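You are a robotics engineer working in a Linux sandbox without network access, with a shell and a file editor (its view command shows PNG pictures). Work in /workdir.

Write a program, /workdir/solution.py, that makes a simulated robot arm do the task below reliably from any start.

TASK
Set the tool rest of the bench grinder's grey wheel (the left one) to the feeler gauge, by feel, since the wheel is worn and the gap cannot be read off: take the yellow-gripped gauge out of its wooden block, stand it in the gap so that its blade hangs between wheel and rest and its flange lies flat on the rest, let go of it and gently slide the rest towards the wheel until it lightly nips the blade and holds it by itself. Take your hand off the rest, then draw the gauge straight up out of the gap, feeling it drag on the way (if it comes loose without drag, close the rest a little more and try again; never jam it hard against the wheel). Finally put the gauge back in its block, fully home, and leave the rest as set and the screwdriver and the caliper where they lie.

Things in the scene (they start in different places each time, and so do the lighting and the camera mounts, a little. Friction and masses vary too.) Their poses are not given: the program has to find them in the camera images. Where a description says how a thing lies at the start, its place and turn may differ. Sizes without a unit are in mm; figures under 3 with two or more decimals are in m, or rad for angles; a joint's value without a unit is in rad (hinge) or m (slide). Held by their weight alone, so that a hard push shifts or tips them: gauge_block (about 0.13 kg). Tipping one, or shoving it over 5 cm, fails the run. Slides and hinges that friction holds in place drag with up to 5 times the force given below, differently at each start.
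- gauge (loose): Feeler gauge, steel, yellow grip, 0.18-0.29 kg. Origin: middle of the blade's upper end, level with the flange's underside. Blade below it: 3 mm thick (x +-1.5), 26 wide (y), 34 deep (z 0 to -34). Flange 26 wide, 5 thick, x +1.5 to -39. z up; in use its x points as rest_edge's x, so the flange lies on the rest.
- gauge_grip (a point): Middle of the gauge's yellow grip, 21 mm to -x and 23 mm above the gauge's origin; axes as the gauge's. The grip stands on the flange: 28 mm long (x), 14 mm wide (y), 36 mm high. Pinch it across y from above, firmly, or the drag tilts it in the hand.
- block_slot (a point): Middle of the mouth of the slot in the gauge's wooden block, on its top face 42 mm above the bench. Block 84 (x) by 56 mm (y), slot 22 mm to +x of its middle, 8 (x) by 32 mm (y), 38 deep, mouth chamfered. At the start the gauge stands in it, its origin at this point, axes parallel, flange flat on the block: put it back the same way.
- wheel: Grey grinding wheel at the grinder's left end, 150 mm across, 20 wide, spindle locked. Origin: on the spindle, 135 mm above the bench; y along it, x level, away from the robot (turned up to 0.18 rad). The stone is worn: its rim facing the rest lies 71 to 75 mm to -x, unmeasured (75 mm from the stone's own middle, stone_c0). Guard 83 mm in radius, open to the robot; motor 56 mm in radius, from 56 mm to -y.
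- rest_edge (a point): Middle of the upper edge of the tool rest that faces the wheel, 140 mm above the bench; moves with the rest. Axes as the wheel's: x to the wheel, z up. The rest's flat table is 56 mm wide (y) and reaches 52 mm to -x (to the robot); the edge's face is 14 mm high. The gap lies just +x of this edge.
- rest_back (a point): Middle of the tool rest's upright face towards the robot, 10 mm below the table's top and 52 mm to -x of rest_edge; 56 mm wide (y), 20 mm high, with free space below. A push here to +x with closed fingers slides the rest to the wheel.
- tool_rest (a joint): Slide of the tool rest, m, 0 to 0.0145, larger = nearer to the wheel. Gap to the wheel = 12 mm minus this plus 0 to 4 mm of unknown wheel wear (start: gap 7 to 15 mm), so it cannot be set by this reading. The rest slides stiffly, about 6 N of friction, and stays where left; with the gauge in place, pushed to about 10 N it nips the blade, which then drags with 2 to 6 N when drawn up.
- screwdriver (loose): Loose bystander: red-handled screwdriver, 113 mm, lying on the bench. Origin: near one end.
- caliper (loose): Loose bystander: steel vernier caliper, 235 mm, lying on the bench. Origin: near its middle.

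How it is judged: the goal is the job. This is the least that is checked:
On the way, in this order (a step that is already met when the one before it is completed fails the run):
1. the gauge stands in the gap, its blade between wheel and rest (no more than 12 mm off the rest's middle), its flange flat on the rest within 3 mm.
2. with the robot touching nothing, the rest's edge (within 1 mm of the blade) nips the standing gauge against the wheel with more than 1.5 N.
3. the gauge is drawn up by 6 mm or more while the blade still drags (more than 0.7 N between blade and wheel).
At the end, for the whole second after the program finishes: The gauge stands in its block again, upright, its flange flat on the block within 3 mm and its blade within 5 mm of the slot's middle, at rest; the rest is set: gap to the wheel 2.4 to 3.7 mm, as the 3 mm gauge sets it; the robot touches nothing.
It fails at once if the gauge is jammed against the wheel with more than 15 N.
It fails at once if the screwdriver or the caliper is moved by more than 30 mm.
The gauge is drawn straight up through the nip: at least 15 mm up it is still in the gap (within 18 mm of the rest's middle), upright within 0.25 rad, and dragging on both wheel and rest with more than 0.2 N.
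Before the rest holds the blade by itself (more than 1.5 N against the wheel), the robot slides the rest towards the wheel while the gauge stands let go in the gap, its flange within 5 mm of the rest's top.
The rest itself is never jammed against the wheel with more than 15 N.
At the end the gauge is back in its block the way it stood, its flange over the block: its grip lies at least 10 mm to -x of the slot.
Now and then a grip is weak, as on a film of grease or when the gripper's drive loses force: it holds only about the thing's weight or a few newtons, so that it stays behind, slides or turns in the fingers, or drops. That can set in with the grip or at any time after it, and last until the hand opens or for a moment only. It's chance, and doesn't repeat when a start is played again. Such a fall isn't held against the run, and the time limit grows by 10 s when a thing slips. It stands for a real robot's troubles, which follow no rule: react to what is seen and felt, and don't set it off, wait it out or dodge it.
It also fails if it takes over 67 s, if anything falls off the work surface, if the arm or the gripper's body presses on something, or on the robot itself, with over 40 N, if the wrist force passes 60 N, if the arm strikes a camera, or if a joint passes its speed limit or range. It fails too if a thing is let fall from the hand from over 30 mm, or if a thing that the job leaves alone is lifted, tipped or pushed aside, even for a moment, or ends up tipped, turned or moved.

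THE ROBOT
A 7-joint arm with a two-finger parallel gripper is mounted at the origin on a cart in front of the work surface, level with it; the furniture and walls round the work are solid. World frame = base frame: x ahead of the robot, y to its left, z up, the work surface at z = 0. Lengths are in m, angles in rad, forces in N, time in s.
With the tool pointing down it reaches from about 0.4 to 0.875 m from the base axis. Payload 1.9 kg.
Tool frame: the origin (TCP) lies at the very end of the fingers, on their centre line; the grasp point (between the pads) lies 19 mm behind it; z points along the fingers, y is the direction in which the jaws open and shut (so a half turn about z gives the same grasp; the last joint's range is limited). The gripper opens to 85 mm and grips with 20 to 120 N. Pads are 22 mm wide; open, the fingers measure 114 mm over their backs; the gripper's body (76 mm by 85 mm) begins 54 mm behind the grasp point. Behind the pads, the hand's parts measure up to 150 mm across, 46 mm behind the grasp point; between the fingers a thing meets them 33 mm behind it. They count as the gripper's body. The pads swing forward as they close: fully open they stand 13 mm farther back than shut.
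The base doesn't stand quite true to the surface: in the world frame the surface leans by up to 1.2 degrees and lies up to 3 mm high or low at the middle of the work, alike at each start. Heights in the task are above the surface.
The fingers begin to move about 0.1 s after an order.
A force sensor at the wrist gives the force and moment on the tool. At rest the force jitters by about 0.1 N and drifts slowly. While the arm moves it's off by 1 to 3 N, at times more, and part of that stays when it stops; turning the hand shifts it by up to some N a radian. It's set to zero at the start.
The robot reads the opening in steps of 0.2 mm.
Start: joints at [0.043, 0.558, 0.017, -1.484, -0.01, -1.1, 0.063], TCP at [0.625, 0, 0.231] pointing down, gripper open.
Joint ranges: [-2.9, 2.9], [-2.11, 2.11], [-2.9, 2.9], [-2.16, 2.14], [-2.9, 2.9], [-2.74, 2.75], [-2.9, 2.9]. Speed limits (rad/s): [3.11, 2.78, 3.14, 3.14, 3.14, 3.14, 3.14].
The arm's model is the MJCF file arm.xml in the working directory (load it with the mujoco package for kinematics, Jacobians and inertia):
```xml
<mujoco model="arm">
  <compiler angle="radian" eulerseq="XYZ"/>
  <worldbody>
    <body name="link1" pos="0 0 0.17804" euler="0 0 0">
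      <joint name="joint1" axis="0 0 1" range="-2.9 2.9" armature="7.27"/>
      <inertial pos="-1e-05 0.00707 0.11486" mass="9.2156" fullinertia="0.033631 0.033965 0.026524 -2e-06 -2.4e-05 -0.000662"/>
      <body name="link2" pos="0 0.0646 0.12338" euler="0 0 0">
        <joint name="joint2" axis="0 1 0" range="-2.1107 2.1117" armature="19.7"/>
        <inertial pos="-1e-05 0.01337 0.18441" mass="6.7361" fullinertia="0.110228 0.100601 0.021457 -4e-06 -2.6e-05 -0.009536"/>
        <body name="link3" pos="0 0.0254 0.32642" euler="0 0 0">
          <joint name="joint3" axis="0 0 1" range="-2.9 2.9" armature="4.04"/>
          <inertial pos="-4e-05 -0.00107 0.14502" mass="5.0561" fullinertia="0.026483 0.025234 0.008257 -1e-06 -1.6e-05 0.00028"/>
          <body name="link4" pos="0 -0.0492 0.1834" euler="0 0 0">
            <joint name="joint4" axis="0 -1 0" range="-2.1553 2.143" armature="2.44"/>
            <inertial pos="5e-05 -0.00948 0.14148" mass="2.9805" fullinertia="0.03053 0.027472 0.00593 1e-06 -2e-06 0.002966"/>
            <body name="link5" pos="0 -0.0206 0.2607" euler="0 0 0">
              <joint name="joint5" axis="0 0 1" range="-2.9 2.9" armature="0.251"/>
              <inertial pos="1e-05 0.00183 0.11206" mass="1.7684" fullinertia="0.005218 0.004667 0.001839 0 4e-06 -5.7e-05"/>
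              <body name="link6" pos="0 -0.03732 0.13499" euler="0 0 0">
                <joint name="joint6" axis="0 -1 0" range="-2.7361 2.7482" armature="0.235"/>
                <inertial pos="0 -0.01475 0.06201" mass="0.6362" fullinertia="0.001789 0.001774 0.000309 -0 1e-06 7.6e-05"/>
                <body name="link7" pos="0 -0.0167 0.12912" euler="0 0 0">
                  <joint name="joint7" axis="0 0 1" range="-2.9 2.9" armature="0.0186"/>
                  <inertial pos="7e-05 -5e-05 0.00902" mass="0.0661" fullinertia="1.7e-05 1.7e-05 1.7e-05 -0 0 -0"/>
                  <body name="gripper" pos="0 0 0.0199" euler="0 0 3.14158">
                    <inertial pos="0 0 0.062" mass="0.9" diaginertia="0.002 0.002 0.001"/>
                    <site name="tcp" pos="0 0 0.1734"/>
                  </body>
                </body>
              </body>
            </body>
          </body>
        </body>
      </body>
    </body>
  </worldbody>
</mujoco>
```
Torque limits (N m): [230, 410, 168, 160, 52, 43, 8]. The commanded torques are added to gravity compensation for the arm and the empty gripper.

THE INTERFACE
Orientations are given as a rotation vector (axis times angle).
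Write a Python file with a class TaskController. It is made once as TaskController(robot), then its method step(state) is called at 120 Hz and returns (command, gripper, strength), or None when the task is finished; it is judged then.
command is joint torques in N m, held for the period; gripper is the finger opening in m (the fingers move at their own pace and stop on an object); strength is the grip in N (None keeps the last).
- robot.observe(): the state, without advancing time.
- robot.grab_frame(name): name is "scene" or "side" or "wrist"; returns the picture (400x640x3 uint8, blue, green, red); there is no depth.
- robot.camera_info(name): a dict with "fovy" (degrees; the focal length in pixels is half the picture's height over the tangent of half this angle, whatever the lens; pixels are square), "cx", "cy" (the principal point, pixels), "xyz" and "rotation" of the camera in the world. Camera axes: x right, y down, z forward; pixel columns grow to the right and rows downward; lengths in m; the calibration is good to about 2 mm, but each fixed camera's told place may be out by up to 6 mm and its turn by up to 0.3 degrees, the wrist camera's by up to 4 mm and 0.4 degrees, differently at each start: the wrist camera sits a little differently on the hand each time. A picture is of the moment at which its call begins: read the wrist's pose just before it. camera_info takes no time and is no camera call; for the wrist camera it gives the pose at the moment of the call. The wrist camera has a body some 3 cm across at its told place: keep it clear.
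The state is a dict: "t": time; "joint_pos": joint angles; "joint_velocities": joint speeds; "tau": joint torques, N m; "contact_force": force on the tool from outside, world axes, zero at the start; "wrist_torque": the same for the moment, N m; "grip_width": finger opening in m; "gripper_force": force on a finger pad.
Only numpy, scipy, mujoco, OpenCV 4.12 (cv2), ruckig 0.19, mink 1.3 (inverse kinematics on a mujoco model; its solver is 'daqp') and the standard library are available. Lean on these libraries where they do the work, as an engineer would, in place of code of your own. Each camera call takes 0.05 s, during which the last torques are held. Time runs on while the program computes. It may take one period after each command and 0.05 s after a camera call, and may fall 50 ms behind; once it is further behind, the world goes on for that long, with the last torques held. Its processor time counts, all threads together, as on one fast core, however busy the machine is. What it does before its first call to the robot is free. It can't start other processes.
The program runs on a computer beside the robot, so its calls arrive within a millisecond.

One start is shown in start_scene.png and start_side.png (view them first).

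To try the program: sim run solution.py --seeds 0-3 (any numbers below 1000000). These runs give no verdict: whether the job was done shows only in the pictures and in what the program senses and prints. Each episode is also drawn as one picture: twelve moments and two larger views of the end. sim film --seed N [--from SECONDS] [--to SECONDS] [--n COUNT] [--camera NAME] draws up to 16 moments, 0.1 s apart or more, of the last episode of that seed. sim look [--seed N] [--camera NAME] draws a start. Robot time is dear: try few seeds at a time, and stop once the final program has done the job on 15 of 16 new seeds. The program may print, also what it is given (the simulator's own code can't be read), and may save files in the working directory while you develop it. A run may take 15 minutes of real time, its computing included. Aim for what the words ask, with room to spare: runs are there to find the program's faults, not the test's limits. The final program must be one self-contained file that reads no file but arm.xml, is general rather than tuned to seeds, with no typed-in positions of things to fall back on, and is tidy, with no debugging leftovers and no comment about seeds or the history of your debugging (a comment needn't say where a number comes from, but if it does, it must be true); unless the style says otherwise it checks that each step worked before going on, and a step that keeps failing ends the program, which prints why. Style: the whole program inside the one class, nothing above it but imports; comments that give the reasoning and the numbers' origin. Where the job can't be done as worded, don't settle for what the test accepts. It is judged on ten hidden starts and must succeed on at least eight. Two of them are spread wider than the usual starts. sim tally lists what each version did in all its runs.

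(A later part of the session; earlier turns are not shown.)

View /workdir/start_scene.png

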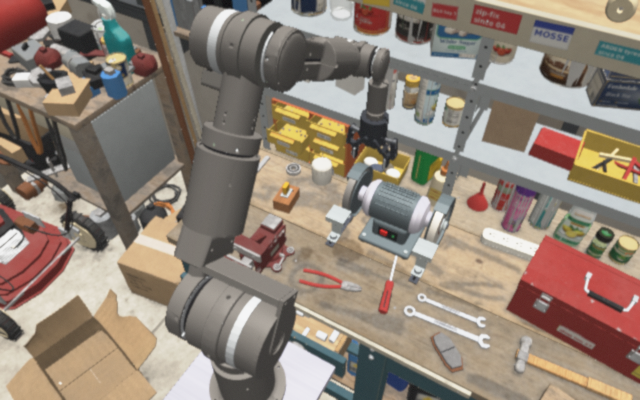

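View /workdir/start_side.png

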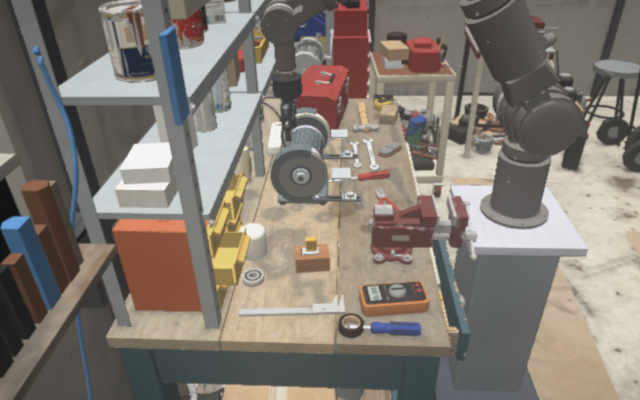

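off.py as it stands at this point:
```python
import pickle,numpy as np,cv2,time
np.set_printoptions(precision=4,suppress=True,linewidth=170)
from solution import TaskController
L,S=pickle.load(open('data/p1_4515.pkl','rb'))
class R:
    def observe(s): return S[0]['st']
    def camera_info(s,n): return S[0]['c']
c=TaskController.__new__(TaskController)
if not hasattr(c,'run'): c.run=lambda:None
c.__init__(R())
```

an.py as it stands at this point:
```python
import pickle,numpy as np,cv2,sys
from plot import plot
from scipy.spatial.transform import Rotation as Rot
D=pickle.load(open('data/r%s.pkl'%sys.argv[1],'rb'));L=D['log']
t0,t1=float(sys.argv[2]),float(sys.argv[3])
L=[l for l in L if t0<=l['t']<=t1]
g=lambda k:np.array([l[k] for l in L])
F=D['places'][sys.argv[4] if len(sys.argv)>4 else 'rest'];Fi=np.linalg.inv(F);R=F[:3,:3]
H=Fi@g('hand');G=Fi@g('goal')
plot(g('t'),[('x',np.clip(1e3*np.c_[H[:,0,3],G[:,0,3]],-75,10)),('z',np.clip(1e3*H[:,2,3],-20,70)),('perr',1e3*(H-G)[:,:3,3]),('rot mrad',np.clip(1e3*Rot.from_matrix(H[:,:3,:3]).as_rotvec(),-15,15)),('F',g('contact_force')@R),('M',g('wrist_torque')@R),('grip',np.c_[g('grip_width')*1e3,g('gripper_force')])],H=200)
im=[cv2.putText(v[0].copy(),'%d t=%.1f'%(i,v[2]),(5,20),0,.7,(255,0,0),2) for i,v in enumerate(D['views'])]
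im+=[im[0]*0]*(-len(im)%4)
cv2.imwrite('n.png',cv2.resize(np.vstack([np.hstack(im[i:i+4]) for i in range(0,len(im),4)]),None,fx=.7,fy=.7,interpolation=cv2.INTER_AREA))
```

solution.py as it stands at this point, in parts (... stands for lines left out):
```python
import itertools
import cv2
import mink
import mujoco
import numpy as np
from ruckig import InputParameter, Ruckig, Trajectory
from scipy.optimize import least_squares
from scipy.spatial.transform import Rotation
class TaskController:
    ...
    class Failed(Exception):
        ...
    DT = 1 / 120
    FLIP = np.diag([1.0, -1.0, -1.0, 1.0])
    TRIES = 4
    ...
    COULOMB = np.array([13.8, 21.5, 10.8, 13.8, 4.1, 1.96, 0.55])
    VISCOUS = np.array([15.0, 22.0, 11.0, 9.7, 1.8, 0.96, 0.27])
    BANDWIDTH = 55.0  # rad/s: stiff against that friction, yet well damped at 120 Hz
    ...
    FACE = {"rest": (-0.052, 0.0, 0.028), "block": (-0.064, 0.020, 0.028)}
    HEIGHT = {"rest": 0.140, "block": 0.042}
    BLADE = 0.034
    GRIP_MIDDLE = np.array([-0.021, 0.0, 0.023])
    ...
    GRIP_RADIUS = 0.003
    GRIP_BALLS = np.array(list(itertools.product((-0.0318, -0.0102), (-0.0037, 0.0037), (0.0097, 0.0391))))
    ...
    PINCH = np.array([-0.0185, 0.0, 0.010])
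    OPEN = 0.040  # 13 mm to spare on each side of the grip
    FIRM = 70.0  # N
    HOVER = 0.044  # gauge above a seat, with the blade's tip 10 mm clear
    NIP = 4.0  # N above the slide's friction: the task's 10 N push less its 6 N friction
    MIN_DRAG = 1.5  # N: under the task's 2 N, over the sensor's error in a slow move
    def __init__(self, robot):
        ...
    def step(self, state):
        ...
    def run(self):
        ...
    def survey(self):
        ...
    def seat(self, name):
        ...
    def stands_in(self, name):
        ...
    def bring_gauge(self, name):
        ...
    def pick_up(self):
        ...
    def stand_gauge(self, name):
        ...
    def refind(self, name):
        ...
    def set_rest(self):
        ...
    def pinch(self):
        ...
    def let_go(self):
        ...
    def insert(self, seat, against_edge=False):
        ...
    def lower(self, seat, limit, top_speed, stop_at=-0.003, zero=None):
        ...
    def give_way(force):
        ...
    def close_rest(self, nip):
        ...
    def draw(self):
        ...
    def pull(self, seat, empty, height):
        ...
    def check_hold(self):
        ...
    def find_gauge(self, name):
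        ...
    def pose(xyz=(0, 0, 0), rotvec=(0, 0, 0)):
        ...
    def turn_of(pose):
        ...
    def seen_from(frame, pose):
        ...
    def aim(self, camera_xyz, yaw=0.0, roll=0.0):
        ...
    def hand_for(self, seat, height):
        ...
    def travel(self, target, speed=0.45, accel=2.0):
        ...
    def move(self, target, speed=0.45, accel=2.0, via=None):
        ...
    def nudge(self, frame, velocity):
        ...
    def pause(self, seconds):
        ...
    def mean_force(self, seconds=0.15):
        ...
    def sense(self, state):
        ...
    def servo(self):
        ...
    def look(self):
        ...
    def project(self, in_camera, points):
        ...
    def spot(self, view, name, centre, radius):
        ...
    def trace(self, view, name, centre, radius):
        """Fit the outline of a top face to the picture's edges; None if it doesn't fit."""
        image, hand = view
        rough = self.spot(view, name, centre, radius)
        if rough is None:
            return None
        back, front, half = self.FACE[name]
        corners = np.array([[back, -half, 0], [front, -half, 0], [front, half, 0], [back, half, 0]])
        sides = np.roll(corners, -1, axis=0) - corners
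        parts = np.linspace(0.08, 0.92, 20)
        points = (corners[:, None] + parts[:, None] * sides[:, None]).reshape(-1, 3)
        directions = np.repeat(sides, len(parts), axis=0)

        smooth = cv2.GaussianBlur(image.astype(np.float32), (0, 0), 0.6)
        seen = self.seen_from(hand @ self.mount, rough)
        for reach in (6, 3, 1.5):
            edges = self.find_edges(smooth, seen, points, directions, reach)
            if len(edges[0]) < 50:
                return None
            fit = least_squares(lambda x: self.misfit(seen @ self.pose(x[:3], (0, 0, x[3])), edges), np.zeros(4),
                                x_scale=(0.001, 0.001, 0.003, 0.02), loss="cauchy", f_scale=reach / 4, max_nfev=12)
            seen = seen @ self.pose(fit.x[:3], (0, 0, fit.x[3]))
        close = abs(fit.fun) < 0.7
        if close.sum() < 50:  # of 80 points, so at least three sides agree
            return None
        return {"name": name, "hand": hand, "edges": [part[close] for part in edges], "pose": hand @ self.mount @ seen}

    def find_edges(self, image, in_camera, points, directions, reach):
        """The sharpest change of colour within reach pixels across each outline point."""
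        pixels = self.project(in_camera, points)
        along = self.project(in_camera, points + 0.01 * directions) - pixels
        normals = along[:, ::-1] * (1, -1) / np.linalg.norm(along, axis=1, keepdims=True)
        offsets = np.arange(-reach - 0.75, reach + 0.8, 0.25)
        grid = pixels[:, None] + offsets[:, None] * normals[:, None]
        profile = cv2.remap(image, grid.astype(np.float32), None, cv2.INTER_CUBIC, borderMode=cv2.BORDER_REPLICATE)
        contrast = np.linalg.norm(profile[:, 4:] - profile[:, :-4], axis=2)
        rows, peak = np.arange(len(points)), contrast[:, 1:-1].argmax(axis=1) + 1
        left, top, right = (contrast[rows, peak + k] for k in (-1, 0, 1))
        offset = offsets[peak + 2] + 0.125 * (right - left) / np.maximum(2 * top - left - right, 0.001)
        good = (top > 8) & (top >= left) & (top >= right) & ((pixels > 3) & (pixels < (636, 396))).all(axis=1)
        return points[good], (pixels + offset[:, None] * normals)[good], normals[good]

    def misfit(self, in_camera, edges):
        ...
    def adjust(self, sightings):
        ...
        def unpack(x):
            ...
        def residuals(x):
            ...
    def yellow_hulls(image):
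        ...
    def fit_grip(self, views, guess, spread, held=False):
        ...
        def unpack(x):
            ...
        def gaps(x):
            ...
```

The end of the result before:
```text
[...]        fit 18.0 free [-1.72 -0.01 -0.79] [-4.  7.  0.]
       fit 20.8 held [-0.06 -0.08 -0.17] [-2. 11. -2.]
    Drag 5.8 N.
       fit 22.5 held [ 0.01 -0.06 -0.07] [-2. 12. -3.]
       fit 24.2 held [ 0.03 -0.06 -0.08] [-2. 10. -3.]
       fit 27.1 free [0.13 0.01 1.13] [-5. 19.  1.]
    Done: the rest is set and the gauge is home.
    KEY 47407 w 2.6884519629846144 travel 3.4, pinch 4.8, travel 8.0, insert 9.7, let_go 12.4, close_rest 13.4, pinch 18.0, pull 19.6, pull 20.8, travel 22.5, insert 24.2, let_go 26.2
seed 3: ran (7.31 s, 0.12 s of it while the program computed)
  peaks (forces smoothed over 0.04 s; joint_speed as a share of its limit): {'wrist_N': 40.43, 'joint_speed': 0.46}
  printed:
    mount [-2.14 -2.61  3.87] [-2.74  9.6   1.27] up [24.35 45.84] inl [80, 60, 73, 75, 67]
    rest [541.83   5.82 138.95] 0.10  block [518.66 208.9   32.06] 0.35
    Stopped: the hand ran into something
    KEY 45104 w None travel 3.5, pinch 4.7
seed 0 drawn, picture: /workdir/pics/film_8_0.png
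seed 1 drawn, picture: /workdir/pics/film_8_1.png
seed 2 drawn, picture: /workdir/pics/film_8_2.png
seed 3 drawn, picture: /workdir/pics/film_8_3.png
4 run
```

```bash
cd /workdir; cat > off.py <<'E'
import pickle,numpy as np,cv2,time,glob
np.set_printoptions(precision=2,suppress=True,linewidth=170)
from solution import TaskController
def load(k):
    D=pickle.load(open('data/r%s.pkl'%k,'rb'))
    class R:
        def observe(s): return D['first']['st']
        def camera_info(s,n): return D['first']['c']
    return D,TaskController(R())
def keys(): return [f[6:-4] for f in sorted(glob.glob('data/r*.pkl'))]
E
cat > v.py <<'E'
from off import *
import sys
rows=[]
for k in sys.argv[1:]:
    D,c=load(k);V=[v[:2] for v in D['views']];row=[]
    for i in (0,3,4):
        if i>=len(V): row.append(row[0]*0);continue
        s=c.trace(V[i],'block',D['places']['block'][:2,3],.1);r=c.spot(V[i],'block',D['places']['block'][:2,3],.1)
        cam=V[i][1]@c.mount
        C=np.array([[-.064,-.028,0],[.02,-.028,0],[.02,.028,0],[-.064,.028,0]])
        px=c.project(c.seen_from(cam,r),C);o=(px.mean(0)-75).astype(int)
        im=cv2.warpAffine(V[i][0],np.array([[4.,0,-4*o[0]],[0,4,-4*o[1]]]),(600,600),flags=cv2.INTER_CUBIC)
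        cv2.polylines(im,[((px-o)*4).astype(np.int32)],True,(255,0,0))
        if s:
            for p in s['edges'][1]: cv2.circle(im,tuple(((p-o)*4).round().astype(int)),2,(0,255,0),-1)
        row.append(im)
    rows.append(np.hstack(row))
cv2.imwrite('n.png',np.vstack(rows))
E
python v.py 46895 45104
```

View /workdir/n.png

```text
Traceback (most recent call last):
  File "/workdir/v.py", line 11, in <module>
    px=c.project(c.seen_from(cam,r),C);o=(px.mean(0)-75).astype(int)
                 ~~~~~~~~~~~^^^^^^^
  File "/workdir/solution.py", line 414, in seen_from
    return np.linalg.solve(frame, pose)
           ~~~~~~~~~~~~~~~^^^^^^^^^^^^^
numpy._core._exceptions._UFuncInputCastingError: Cannot cast ufunc 'solve' input 1 from dtype('O') to dtype('float64') with casting rule 'same_kind'
```

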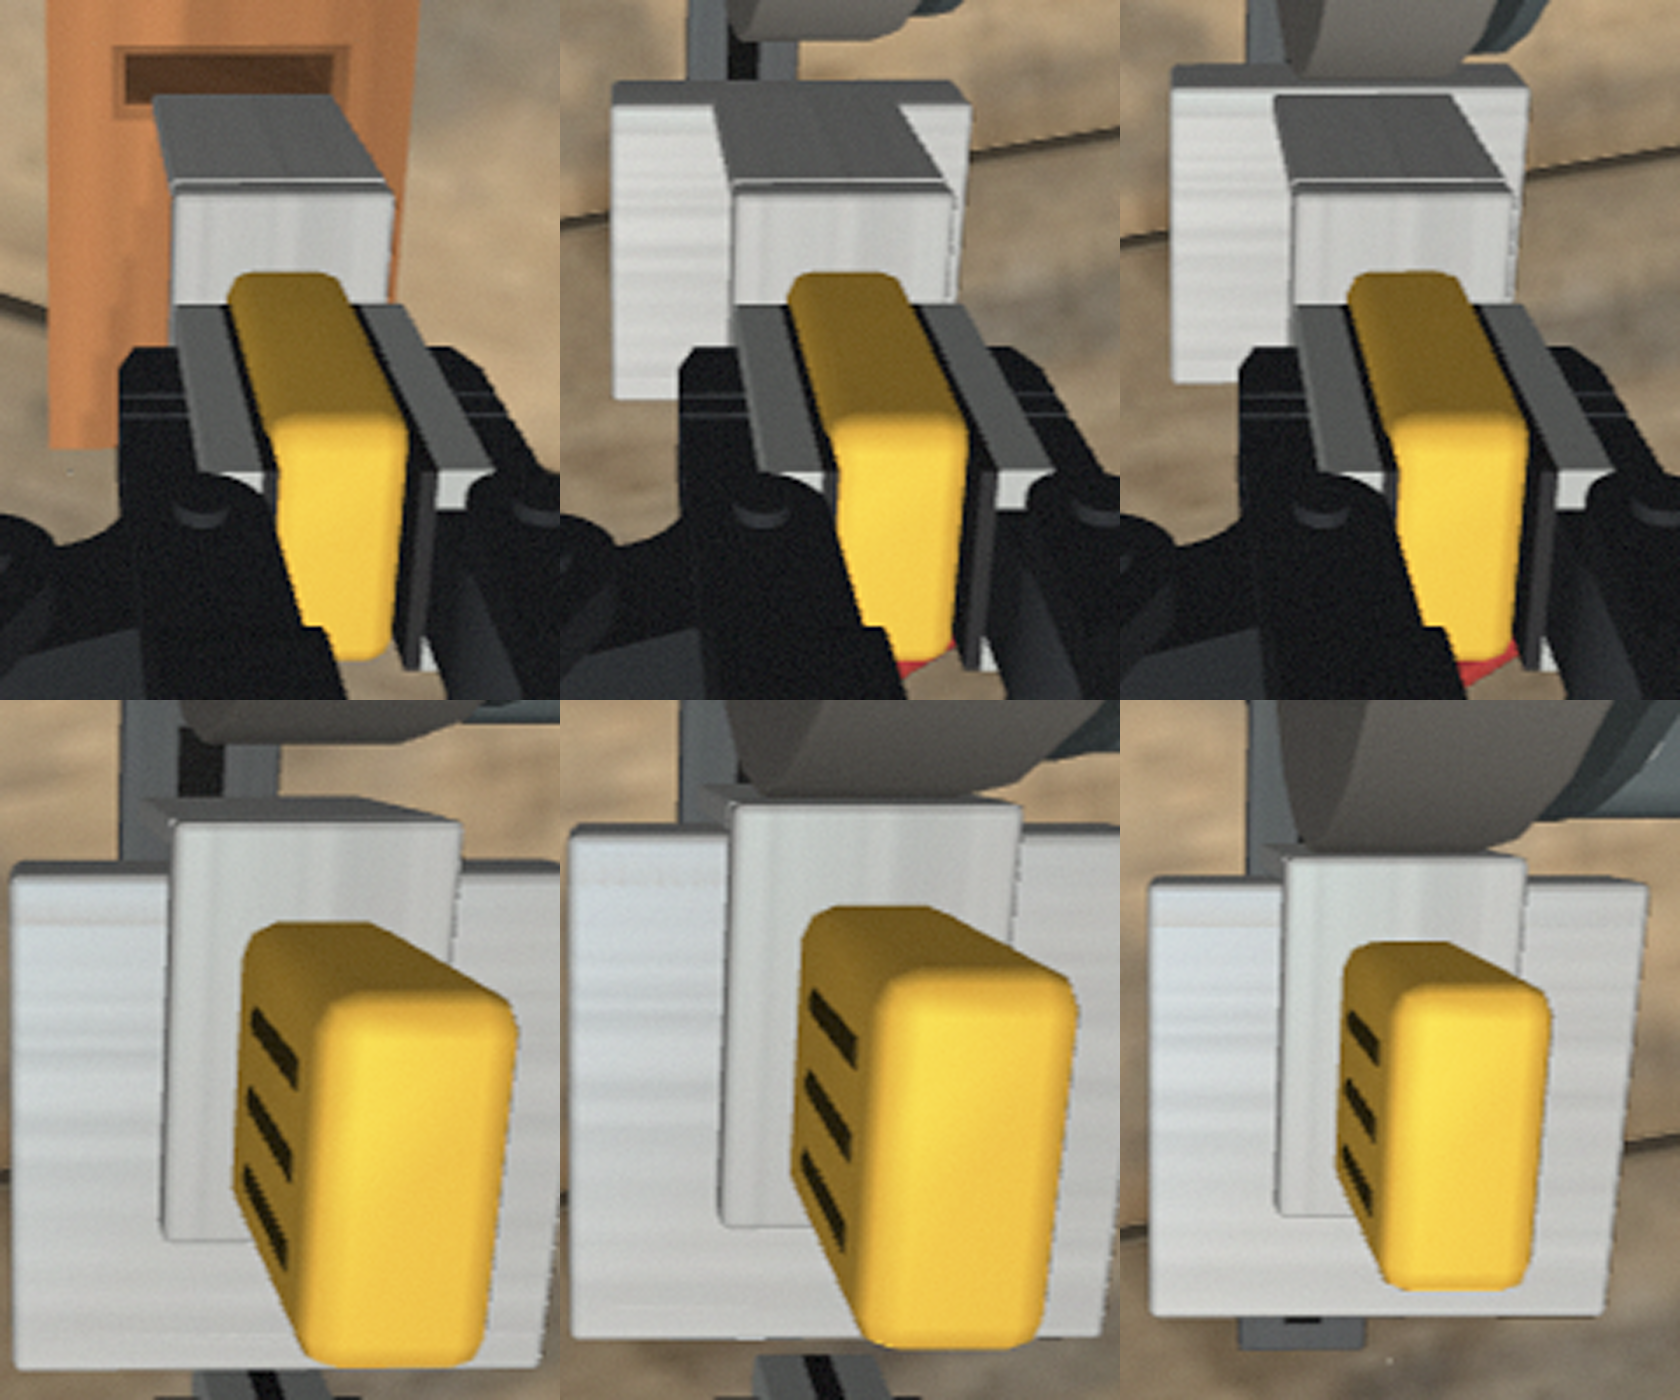

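```bash
cd /workdir; sed -i "s/        cam=V\[i\]\[1\]@c.mount/        cam=V[i][1]@c.mount;print(k,i,r is None);r=D['places']['block'] if r is None else r/" v.py; python v.py 46895 45104
```

View /workdir/n.png

```text
46895 0 False
46895 3 True
46895 4 False
45104 0 False
45104 3 False
```

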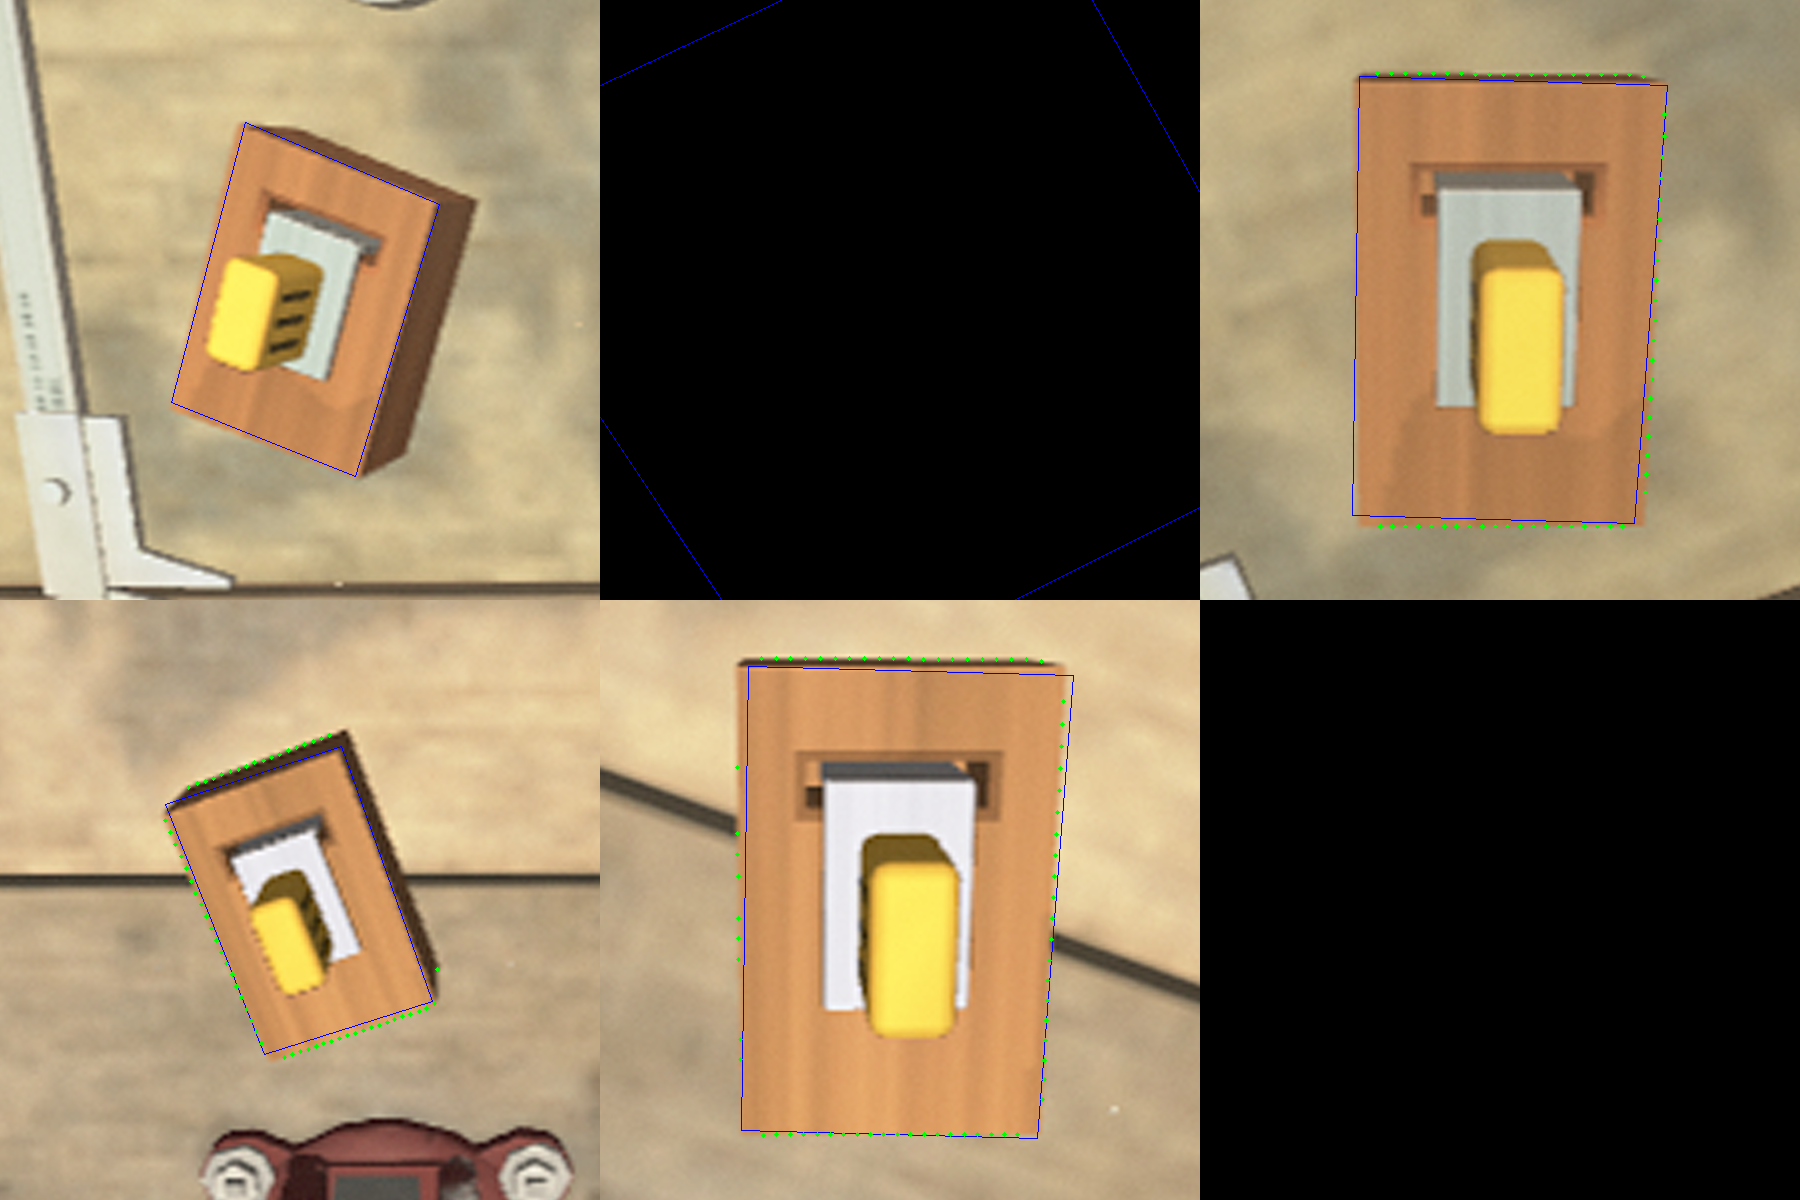

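```bash
cd /workdir; cat > ed.py <<'E'
def edit(*pairs,f='/workdir/solution.py'):
    s=open(f).read()
    for a,b in pairs:
        assert s.count(a)==1,(s.count(a),a)
        s=s.replace(a,b)
    open(f,'w').write(s)
E
python - <<'E'
from ed import edit
edit(('''        smooth = cv2.GaussianBlur(image.astype(np.float32), (0, 0), 0.6)
        seen = self.seen_from(hand @ self.mount, rough)
        for reach in (6, 3, 1.5):
            edges = self.find_edges(smooth, seen,''','''        blue, _, red = cv2.split(cv2.GaussianBlur(image.astype(np.float32), (0, 0), 0.8))
        shade = blue  # the rest's top outshines both its own sides and the bench in blue
        if name == "block":
            # This mix is alike on the block's lit and dark faces and lower on the bench,
            # so it shows the silhouette: the lower edge of each side that faces the camera.
            shade = 0.42 * red - blue
            eye = self.seen_from(rough, hand @ self.mount)[:3, 3]
            points[np.cross(directions, eye - points)[:, 2] < 0, 2] = -self.HEIGHT[name]
        seen = self.seen_from(hand @ self.mount, rough)
        for reach in (6, 3, 1.5):
            edges = self.find_edges(shade, seen,'''),
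('''Fit the outline of a top face to the picture's edges''','''Fit the rest's or the block's outline to the picture's edges'''),
('"""The sharpest change of colour within reach pixels across each outline point."""','"""The steepest outward fall in brightness within reach pixels of each outline point."""'),
('np.linalg.norm(profile[:, 4:] - profile[:, :-4], axis=2)','profile[:, :-4] - profile[:, 4:]'),
('(top > 8)','(top > 4)'))
E
cat > v2.py <<'E'
from off import *
for k in keys():
    D,c=load(k);V=[v[:2] for v in D['views'] if v[2]<6.5];S=[]
    for i,v in enumerate(V):
        for n in ('rest','block'):
            if v[1][2,3]>.3 or (n=='block')==(i==len(V)-1):
                s=c.trace(v,n,D['places'][n][:2,3],.1)
                if s:S.append(s);c.places[n]=s['pose']
                else: print('miss',i,n)
    m,p=c.adjust(S)[:2];d=c.seen_from(c.mount,m);c.mount=m
    g=c.seen_from(p['block'],c.fit_grip([V[-1]],p['block'],(.01,.01,.01,.1,.2,.2)))
    print(k,d[:3,3]*1e3,c.turn_of(d)*1e3,'up',p['rest'][:2,2]*1e3,[len(x['edges'][0]) for x in S],p['rest'][:3,3]*1e3,p['block'][:3,3]*1e3,g[:3,3]*1e3)
E
python v2.py; python an.py 47407 4.5 27.5
```

View /workdir/m.png

```text
miss 0 rest
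miss 0 block
miss 1 rest
miss 2 rest
miss 3 block
Traceback (most recent call last):
  File "/workdir/v2.py", line 10, in <module>
    m,p=c.adjust(S)[:2];d=c.seen_from(c.mount,m);c.mount=m
        ~~~~~~~~^^^
  File "/workdir/solution.py", line 612, in adjust
    middle = (self.places["rest"][:3, 3] + self.places["block"][:3, 3]) * (0.5, 0.5, 0)
              ~~~~~~~~~~~^^^^^^^^
KeyError: 'rest'
```

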